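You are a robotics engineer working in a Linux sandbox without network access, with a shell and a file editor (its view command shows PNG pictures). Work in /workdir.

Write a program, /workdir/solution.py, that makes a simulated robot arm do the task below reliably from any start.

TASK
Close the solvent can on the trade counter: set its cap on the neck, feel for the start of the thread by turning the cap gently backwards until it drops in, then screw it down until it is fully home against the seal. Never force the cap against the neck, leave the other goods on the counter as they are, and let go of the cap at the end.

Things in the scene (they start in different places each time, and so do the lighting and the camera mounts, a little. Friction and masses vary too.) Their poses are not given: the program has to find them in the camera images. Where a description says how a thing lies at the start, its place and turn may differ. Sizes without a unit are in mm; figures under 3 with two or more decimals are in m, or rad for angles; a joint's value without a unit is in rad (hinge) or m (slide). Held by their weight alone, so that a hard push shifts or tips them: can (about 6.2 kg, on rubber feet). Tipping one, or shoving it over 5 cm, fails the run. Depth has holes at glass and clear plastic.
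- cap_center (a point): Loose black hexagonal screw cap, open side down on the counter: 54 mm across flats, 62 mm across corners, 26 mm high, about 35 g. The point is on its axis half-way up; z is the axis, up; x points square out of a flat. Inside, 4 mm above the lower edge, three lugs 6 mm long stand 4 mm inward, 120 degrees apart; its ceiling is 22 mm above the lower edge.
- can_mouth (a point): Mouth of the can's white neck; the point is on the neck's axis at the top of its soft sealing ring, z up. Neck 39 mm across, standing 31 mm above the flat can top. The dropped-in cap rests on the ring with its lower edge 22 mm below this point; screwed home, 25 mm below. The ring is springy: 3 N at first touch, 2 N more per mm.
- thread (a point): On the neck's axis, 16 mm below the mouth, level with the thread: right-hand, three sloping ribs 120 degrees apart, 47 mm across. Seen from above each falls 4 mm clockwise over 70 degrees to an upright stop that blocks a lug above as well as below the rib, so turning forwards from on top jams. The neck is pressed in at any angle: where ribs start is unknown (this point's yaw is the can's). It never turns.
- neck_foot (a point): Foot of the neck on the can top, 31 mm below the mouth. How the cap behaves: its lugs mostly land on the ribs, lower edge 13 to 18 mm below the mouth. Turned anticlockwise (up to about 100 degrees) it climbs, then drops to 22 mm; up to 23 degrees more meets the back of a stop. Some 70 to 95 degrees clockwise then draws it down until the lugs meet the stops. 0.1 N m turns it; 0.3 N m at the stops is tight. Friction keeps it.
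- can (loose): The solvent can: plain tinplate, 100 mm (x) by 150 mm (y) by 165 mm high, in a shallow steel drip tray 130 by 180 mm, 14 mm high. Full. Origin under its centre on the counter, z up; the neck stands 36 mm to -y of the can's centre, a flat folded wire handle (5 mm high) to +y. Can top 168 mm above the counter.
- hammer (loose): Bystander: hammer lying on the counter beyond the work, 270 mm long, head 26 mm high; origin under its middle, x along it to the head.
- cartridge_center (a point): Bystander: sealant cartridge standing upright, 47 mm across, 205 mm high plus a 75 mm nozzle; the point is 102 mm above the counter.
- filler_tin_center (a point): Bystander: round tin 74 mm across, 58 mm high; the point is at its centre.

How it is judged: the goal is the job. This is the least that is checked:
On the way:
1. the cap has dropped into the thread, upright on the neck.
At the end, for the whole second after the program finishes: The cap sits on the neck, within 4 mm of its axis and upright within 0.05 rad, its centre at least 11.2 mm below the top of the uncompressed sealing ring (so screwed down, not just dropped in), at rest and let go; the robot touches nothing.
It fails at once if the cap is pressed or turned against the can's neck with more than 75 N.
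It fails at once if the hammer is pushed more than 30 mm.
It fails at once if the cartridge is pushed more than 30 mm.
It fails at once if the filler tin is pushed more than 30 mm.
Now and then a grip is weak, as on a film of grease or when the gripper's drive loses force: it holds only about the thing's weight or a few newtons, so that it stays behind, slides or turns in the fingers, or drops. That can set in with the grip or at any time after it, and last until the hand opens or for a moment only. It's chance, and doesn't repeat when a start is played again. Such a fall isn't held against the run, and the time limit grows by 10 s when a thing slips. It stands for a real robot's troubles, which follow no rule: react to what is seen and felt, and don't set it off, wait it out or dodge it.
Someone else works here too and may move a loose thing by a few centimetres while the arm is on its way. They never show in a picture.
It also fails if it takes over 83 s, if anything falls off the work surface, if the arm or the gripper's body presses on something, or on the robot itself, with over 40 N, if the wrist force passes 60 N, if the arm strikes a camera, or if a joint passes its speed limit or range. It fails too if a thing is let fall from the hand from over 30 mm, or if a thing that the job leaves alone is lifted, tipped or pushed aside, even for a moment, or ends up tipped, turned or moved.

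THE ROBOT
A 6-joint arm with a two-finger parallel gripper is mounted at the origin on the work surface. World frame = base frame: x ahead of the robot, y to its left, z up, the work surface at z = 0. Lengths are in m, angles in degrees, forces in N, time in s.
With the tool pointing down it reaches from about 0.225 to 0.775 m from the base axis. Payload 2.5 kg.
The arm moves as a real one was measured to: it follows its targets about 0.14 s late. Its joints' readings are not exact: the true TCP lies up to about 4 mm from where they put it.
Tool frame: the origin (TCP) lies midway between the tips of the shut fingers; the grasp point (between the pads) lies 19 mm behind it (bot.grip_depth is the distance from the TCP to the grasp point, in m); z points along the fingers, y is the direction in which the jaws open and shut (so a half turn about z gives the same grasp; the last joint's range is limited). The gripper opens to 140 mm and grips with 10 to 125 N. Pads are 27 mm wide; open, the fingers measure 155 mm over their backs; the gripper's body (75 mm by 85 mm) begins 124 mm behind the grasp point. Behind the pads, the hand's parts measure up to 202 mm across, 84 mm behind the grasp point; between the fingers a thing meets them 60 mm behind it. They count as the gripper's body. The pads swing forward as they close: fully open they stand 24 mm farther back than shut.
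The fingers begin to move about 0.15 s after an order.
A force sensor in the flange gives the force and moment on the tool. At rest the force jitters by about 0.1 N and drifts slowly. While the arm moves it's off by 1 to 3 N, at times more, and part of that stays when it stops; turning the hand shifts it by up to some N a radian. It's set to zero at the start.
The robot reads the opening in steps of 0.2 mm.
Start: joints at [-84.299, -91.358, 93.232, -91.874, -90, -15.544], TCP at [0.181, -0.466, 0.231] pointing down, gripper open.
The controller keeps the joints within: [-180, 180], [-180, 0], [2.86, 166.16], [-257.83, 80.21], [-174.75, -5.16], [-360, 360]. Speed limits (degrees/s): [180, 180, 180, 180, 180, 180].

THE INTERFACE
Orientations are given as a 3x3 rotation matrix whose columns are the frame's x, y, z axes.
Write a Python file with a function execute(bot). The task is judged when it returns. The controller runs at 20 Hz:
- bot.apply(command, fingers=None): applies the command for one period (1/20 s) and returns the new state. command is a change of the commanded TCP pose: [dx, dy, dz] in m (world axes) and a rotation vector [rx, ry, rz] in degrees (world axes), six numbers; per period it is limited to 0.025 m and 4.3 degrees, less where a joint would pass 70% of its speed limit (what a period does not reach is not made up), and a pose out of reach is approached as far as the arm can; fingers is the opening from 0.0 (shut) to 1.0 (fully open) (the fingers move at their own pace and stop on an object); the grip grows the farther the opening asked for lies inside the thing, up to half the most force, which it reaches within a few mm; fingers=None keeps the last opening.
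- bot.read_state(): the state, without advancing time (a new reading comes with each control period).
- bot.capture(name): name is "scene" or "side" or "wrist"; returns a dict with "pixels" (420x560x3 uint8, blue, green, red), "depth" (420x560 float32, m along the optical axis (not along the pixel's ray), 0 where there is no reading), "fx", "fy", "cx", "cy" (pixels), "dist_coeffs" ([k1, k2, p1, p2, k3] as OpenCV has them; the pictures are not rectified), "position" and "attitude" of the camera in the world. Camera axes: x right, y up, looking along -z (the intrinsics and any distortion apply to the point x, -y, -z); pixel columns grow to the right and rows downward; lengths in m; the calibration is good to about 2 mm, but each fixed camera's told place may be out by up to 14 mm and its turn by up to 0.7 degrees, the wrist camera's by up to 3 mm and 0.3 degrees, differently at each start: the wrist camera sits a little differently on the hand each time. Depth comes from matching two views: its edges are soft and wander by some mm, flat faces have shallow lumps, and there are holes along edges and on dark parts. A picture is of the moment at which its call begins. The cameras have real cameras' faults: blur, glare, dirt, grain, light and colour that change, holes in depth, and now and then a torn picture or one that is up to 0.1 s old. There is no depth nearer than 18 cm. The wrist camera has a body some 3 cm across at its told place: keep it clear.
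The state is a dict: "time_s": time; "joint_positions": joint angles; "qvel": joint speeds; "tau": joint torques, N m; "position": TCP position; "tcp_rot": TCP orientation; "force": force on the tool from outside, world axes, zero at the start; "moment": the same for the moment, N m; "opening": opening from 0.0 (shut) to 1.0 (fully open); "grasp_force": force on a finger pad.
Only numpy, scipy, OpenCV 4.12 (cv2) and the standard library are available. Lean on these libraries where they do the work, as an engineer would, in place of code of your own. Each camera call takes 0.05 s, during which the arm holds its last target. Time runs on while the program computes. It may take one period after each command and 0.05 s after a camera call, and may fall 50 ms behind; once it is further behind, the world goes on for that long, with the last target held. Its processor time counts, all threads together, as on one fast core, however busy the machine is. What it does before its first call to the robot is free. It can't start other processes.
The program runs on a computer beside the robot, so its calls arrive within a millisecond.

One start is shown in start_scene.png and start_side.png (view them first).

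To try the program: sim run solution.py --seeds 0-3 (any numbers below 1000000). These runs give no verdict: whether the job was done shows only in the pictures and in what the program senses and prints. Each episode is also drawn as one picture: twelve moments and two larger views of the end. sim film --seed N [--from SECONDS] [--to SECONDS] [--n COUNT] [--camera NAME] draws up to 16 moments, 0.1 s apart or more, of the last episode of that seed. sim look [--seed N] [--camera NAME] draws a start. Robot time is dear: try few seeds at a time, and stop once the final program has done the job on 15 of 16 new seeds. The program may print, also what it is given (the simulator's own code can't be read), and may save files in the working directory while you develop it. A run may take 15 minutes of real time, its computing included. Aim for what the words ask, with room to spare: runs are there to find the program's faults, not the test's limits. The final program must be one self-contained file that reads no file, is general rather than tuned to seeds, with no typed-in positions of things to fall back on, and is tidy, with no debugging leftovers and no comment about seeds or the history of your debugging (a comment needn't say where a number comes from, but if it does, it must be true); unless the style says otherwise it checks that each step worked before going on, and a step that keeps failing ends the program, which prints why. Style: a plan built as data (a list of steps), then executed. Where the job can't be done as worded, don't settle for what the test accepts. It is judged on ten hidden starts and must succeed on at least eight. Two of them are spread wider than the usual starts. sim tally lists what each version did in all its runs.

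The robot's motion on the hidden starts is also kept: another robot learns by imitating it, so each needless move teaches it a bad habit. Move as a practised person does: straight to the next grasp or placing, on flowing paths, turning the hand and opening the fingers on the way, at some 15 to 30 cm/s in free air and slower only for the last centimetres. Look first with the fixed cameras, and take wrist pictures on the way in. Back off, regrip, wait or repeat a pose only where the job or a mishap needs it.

View /workdir/start_scene.png

View /workdir/start_side.png

```bash
cd /workdir; ls -la; sim --help; sim run --help; sim look --help; sim film --help; nproc; python3 -c "import matplotlib"
```

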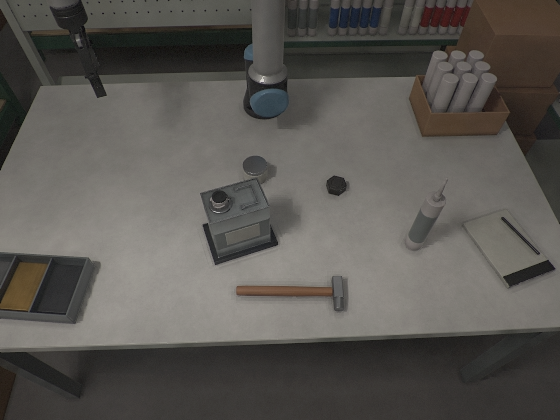

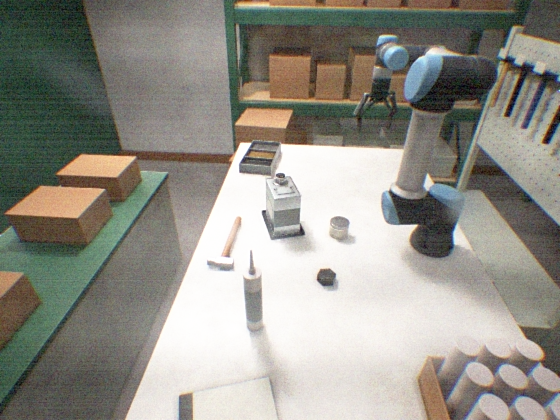

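```text
total 708
drwxr-xr-x  3 agent agent   4096 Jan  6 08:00 .
drwxr-xr-x 23 root  root    4096 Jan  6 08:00 ..
drwxr-xr-x  2 agent agent   4096 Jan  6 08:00 pics
-rw-r--r--  1 agent agent 282851 Jan  1  1970 start_scene.png
-rw-r--r--  1 agent agent 424529 Jan  1  1970 start_side.png
usage: sim [-h] {run,look,film,tally} ...

positional arguments:
  {run,look,film,tally}

options:
  -h, --help            show this help message and exit
usage: sim run [-h] [--seeds SEEDS] [--film] program

positional arguments:
  program

options:
  -h, --help     show this help message and exit
  --seeds SEEDS
  --film
usage: sim look [-h] [--seed SEED] [--camera CAMERA]

options:
  -h, --help       show this help message and exit
  --seed SEED
  --camera CAMERA
usage: sim film [-h] [--seed SEED] [--from START] [--to STOP] [--n N]
                [--camera CAMERA]

options:
  -h, --help       show this help message and exit
  --seed SEED
  --from START
  --to STOP
  --n N
  --camera CAMERA
4
Traceback (most recent call last):
  File "<string>", line 1, in <module>
    import matplotlib
ModuleNotFoundError: No module named 'matplotlib'
```

```bash
cd /workdir; mkdir -p d; cat > grab.py <<'E'
import pickle, numpy as np, os, glob
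def execute(bot):
    s=bot.read_state()
    out={n:bot.capture(n) for n in ("scene","side","wrist")}
    out['s']=s
    k=len(glob.glob('d/g*.pkl'))
    pickle.dump(out,open(f'd/g{k}.pkl','wb'))
    np.set_printoptions(precision=4,suppress=True)
    if k==0:
        print(s,bot.grip_depth)
        for n in ("scene","side","wrist"): print(n,{a:b for a,b in out[n].items() if a not in('pixels','depth')})
E
sim run grab.py --seeds 0-7; ls d pics
```

```text
seed 0: ran (1.45 s)
  peaks (forces smoothed over 0.04 s; joint_speed as a share of its limit): {'wrist_N': 0.02, 'joint_speed': 0.0}
seed 1: ran (1.45 s)
  peaks (forces smoothed over 0.04 s; joint_speed as a share of its limit): {'wrist_N': 0.02, 'joint_speed': 0.0}
  printed:
    {'time_s': 0.0, 'joint_positions': array([-84.2991, -91.3581,  93.2317, -91.8738, -90.0002, -15.5441]), 'qvel': array([-0.0032,  0.0224, -0.0493, -0.0161,  0.109 ,  0.053 ]), 'tau': array([  0.0203, -22.6329, -23.684 ,  -2.6452,   0.019 ,   0.0183]), 'position': array([ 0.1812, -0.466 ,  0.2312]), 'tcp_rot': array([[ 0.3624, -0.932 , -0.    ],
           [-0.932 , -0.3624, -0.    ],
           [ 0.    ,  0.    , -1.    ]]), 'force': array([0., 0., 0.]), 'moment': array([0.0067, 0.0045, 0.0025]), 'grasp_force': 0.0, 'opening': 1.0004499999999998} 0.0188
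    scene {'fx': 405.2241666666667, 'fy': 405.0491666666667, 'cx': 279.6808333333333, 'cy': 214.36499999999998, 'dist_coeffs': array([-0.0074, -0.0532, -0.0006,  0.    ,  0.0362]), 'position': array([ 1.1532, -0.0022,  0.9338]), 'attitude': array([[ 0.0932, -0.8044,  0.5867],
           [ 0.9956,  0.0693, -0.0632],
           [ 0.0102,  0.59  ,  0.8073]])}
    side {'fx': 342.6325, 'fy': 342.23875, 'cx': 279.8675, 'cy': 208.63375, 'dist_coeffs': array([-0.0539,  0.0591, -0.0008,  0.0007, -0.0192]), 'position': array([0.49  , 0.9933, 0.7892]), 'attitude': array([[-0.9975,  0.0266, -0.0651],
           [-0.0686, -0.5693,  0.8193],
           [-0.0153,  0.8217,  0.5697]])}
    wrist {'fx': 342.71125, 'fy': 342.3, 'cx': 279.58750000000003, 'cy': 209.15875, 'dist_coeffs': array([-0.054 ,  0.0618,  0.    ,  0.0007, -0.0205]), 'position': array([ 0.1851, -0.5432,  0.4544]), 'attitude': array([[-0.9317,  0.3542,  0.0809],
           [-0.3633, -0.9085, -0.2064],
           [ 0.0004, -0.2217,  0.9751]])}
seed 2: ran (1.45 s)
  peaks (forces smoothed over 0.04 s; joint_speed as a share of its limit): {'wrist_N': 0.02, 'joint_speed': 0.0}
seed 3: ran (1.45 s)
  peaks (forces smoothed over 0.04 s; joint_speed as a share of its limit): {'wrist_N': 0.02, 'joint_speed': 0.0}
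seed 4: ran (1.45 s)
  peaks (forces smoothed over 0.04 s; joint_speed as a share of its limit): {'wrist_N': 0.02, 'joint_speed': 0.0}
seed 5: ran (1.45 s)
  peaks (forces smoothed over 0.04 s; joint_speed as a share of its limit): {'wrist_N': 0.02, 'joint_speed': 0.0}
seed 6: ran (1.45 s)
  peaks (forces smoothed over 0.04 s; joint_speed as a share of its limit): {'wrist_N': 0.02, 'joint_speed': 0.0}
seed 7: ran (1.45 s)
  peaks (forces smoothed over 0.04 s; joint_speed as a share of its limit): {'wrist_N': 0.02, 'joint_speed': 0.0}
8 run
d:
g0.pkl
g1.pkl
g2.pkl
g3.pkl
g4.pkl
g5.pkl
g6.pkl
g7.pkl

pics:
```

```bash
cd /workdir; cat > v.py <<'E'
import pickle, numpy as np, cv2, glob
def cloud(c):
    h,w=c['depth'].shape
    u,v=np.meshgrid(np.arange(w),np.arange(h))
    K=np.array([[c['fx'],0,c['cx']],[0,c['fy'],c['cy']],[0,0,1]])
    n=cv2.undistortPoints(np.stack([u,v],-1).reshape(-1,1,2).astype(np.float32),K,np.array(c['dist_coeffs'])).reshape(h,w,2)
    d=c['depth']
    P=np.stack([n[...,0]*d,-n[...,1]*d,-d],-1)@c['attitude'].T+c['position']
    return P,d>0
def hm(c,lo=-.02,hi=.22):
    P,ok=cloud(c)
    im=cv2.applyColorMap(np.clip((P[...,2]-lo)/(hi-lo)*255,0,255).astype(np.uint8),cv2.COLORMAP_TURBO); im[~ok]=0
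    return im
if __name__=='__main__':
  for part in (0,1):
    rows=[]
    for k in range(part*4,part*4+4):
        o=pickle.load(open(f'd/g{k}.pkl','rb'))
        rows.append(np.hstack([o['scene']['pixels'],hm(o['scene']),o['side']['pixels'],hm(o['side'])]))
        print(o['scene']['position'],o['side']['position'],o['s']['position'])
    cv2.imwrite(f'pics/a{part}.png',np.vstack(rows))
  cv2.imwrite('pics/w.png',np.hstack([o['wrist']['pixels'],hm(o['wrist'])]))
E
python3 v.py
```

View /workdir/pics/a0.png

View /workdir/pics/a1.png

View /workdir/pics/w.png

```text
[ 1.15315869 -0.00215645  0.93381496] [0.48999979 0.99332079 0.78924204] [ 0.18118808 -0.46602504  0.23119886]
[1.16547599 0.0158893  0.95954274] [0.46957772 1.01134679 0.77833134] [ 0.18118808 -0.46602504  0.23119886]
[1.14690435 0.01692054 0.97985122] [0.49020991 0.97982349 0.77386229] [ 0.18118248 -0.46602721  0.23119886]
[1.16364909 0.02952329 0.95768873] [0.48848644 1.00218042 0.81241364] [ 0.18118808 -0.46602504  0.23119886]
[1.16219249 0.03854736 0.96603191] [0.50526334 0.96342325 0.80400811] [ 0.18118808 -0.46602504  0.23119886]
[1.15044981 0.01785939 0.97125539] [0.4870791  0.98789316 0.79342454] [ 0.18118248 -0.46602721  0.23119886]
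[1.15705358 0.00977273 0.96239659] [0.46862364 0.98922558 0.79912618] [ 0.18118808 -0.46602504  0.23119886]
[1.13901249 0.00634445 0.93578311] [0.4698108  0.98002043 0.79917907] [ 0.18118849 -0.46602914  0.23120006]
```

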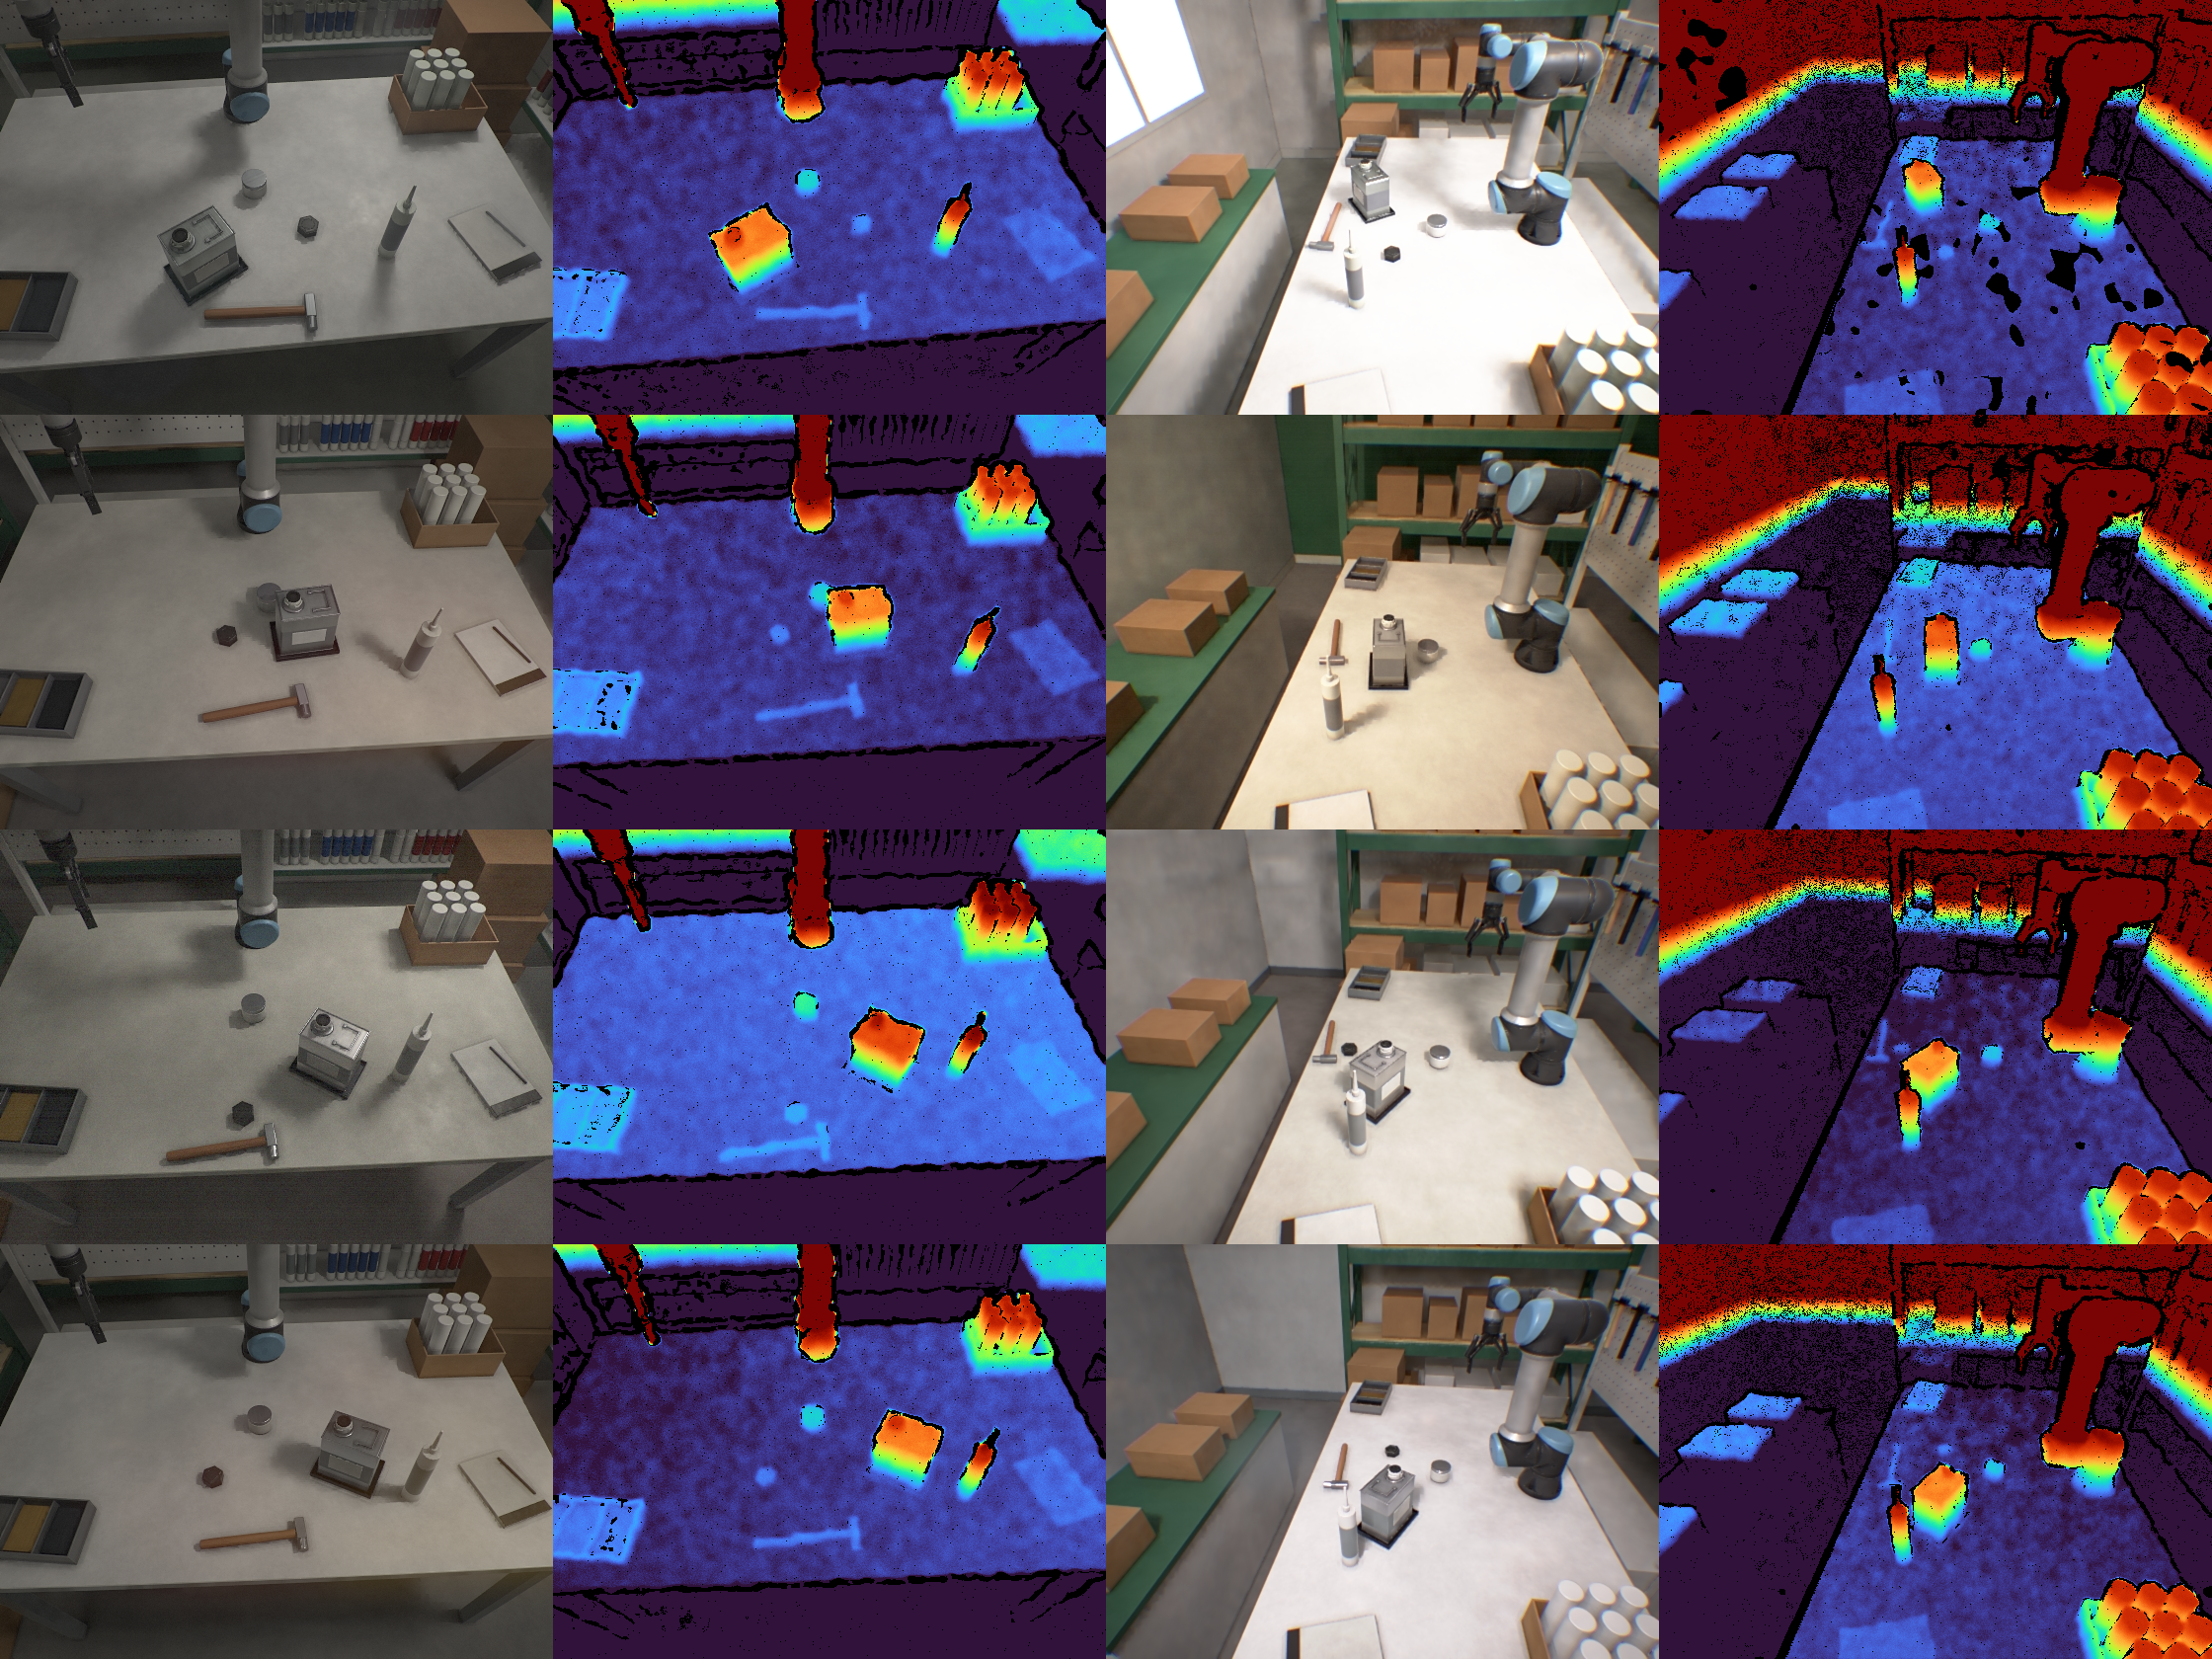

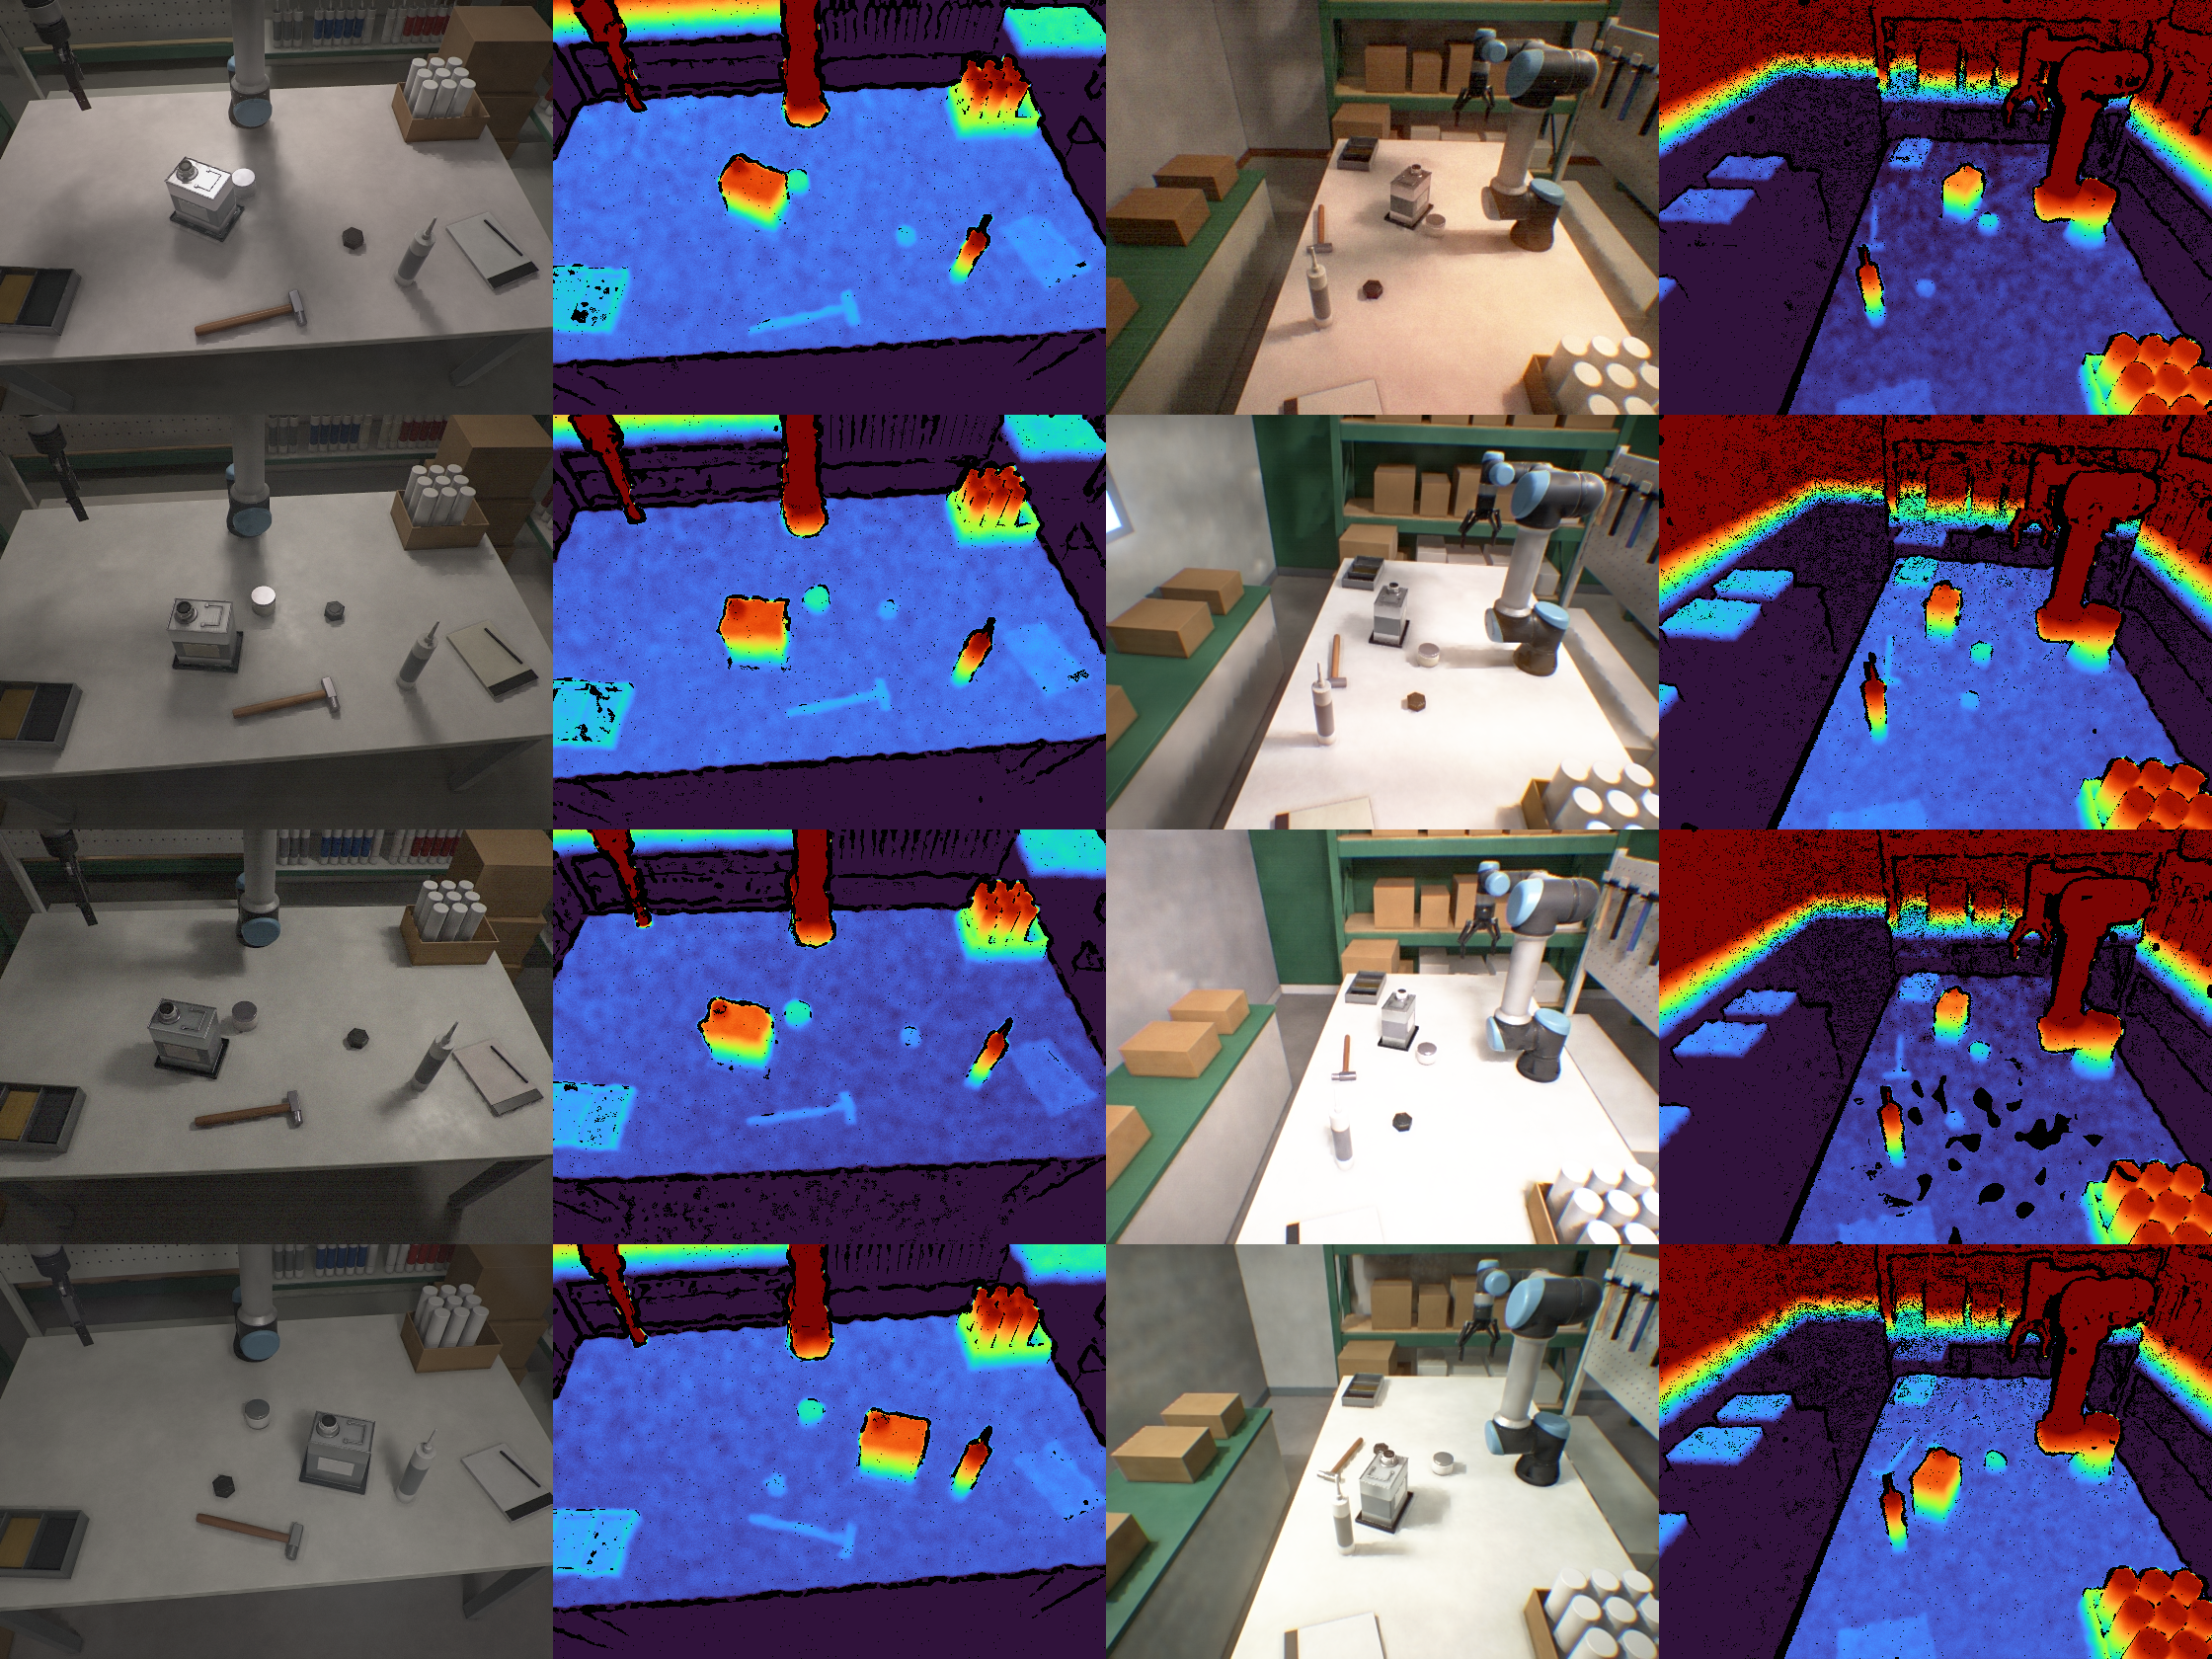

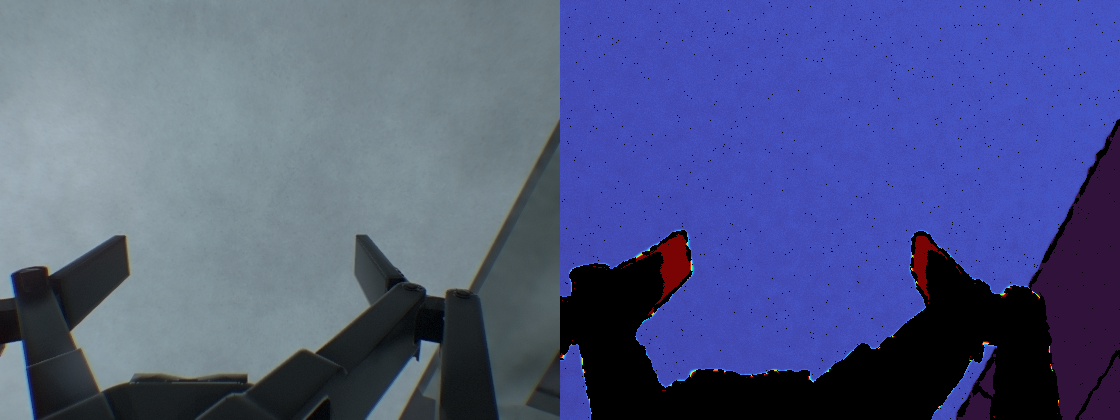

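```bash
cd /workdir; cat > coarse.py <<'E'
import cv2, numpy as np
from scipy import ndimage
from scipy.optimize import least_squares
from scipy.spatial.transform import Rotation
cv2.setNumThreads(1)
CAN_TOP=.168; MOUTH_Z=.199; CAP_H=.026
class View:
    _rays={}
    def __init__(s, shot):
        s.bgr=shot['pixels']; s.depth=shot['depth']
        s.K=np.array([[shot['fx'],0,shot['cx']],[0,shot['fy'],shot['cy']],[0,0,1]])
        s.dist=np.asarray(shot['dist_coeffs'],float)
        s.pos=np.array(shot['position'],float); s.R=np.array(shot['attitude'],float)@np.diag([1.,-1,-1])
        s.gray=cv2.cvtColor(s.bgr,cv2.COLOR_BGR2GRAY).astype(np.float32)
    def project(s,P):
        P=np.asarray(P,float)
        q=(P.reshape(-1,3)-s.pos)@s.R
        x,y=q[:,0]/q[:,2],q[:,1]/q[:,2]; r2=np.minimum(x*x+y*y,1.5)
        k1,k2,p1,p2,k3=s.dist
        g=1+r2*(k1+r2*(k2+r2*k3))
        u=x*g+2*p1*x*y+p2*(r2+2*x*x); v=y*g+p1*(r2+2*y*y)+2*p2*x*y
        return np.stack([u*s.K[0,0]+s.K[0,2],v*s.K[1,1]+s.K[1,2]],-1).reshape(P.shape[:-1]+(2,))
    def rays(s,uv):
        n=cv2.undistortPoints(np.asarray(uv,np.float32).reshape(-1,1,2),s.K,s.dist).reshape(-1,2)
        return np.c_[n,np.ones(len(n))]@s.R.T
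    def cloud(s,step=2):
        d=s.depth[::step,::step]
        v,u=np.nonzero(d>0)
        return s.pos+s.rays(np.c_[u,v]*step)*d[v,u,None], s.gray[v*step,u*step]
def level(view):
    P,g=view.cloud(4)
    r=np.hypot(P[:,0],P[:,1])
    Q=P[(r>.15)&(r<.8)&(P[:,0]>.1)&(abs(P[:,2])<.04)]
    A=np.c_[Q[:,:2],np.ones(len(Q))]; c=np.array([0,0,np.median(Q[:,2])])
    for tol in (.012,.007,.005):
        k=abs(Q[:,2]-A@c)<tol
        c=np.linalg.lstsq(A[k],Q[k,2],rcond=None)[0]
    return c
E
cat > t.py <<'E'
from coarse import *
import pickle
rows=[]
for k in range(8):
    o=pickle.load(open(f'd/g{k}.pkl','rb')); ims=[]
    for n in ('scene','side'):
        v=View(o[n]); c=level(v); print(k,n,c.round(4))
        P,g=v.cloud(1); P[:,2]-=P[:,:2]@c[:2]+c[2]
        im=np.zeros((200,300),np.float32)
        i=((P[:,0]-.05)/.004).astype(int); j=((P[:,1]+.6)/.004).astype(int)
        ok=(i>=0)&(i<200)&(j>=0)&(j<300)
        np.maximum.at(im,(i[ok],j[ok]),P[ok,2]+.02)
        ims.append(cv2.applyColorMap(np.clip(im/.25*255,0,255).astype(np.uint8),cv2.COLORMAP_TURBO))
    rows.append(np.hstack(ims))
    v=View(o['wrist']); P,g=v.cloud(2); z=P[:,2]; print('wrist table',np.median(z[abs(z)<.03]), np.std(z[abs(z)<.03]),(v.pos-o['s']['position'])@o['s']['tcp_rot'])
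cv2.imwrite('pics/t.png',cv2.resize(np.hstack([np.vstack(rows[:4]),np.vstack(rows[4:])]),None,fx=1.6,fy=1.6))
E
python3 t.py
```

View /workdir/pics/t.png

```text
0 scene [ 0.0026  0.0056 -0.0079]
0 side [-0.0033 -0.0021 -0.005 ]
wrist table 0.004003338213284885 0.0016190430904101368 [ 0.0733391   0.02428257 -0.22324364]
1 scene [ 0.003  -0.0035 -0.0099]
1 side [ 0.0045 -0.0105  0.0024]
wrist table 0.003904494076893139 0.0015922220054173848 [ 0.07334013  0.024284   -0.22324449]
2 scene [-0.008   0.0091  0.0133]
2 side [-0.011   0.0051 -0.0096]
wrist table 0.00466295191468194 0.0016216354653150302 [ 0.07333885  0.0242784  -0.2232461 ]
3 scene [ 0.0014  0.0115 -0.009 ]
3 side [ 0.0089  0.0047 -0.0154]
wrist table -0.0031784894094211424 0.0021267143367550375 [ 0.07334108  0.02428252 -0.22324185]
4 scene [-0.0041  0.0004  0.0144]
4 side [-0.0046  0.0056 -0.0081]
wrist table -0.0010489860128359285 0.0016759178928125572 [ 0.0733382   0.02428172 -0.22324333]
5 scene [0.0051 0.0017 0.0079]
5 side [ 0.0089 -0.001   0.0042]
wrist table 0.0026908968760703256 0.0016154191879542298 [ 0.0733397   0.02427607 -0.22324383]
6 scene [-0.0045 -0.0045  0.0036]
6 side [ 0.0027  0.0055 -0.0071]
wrist table 0.0028317563762845777 0.0019977202043554923 [ 0.07334083  0.02428468 -0.22324337]
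7 scene [-0.0063  0.004   0.0088]
7 side [0.0015 0.0002 0.0053]
wrist table 0.00015894375587663379 0.0017172682364488667 [ 0.07333737  0.02428086 -0.22323887]
```

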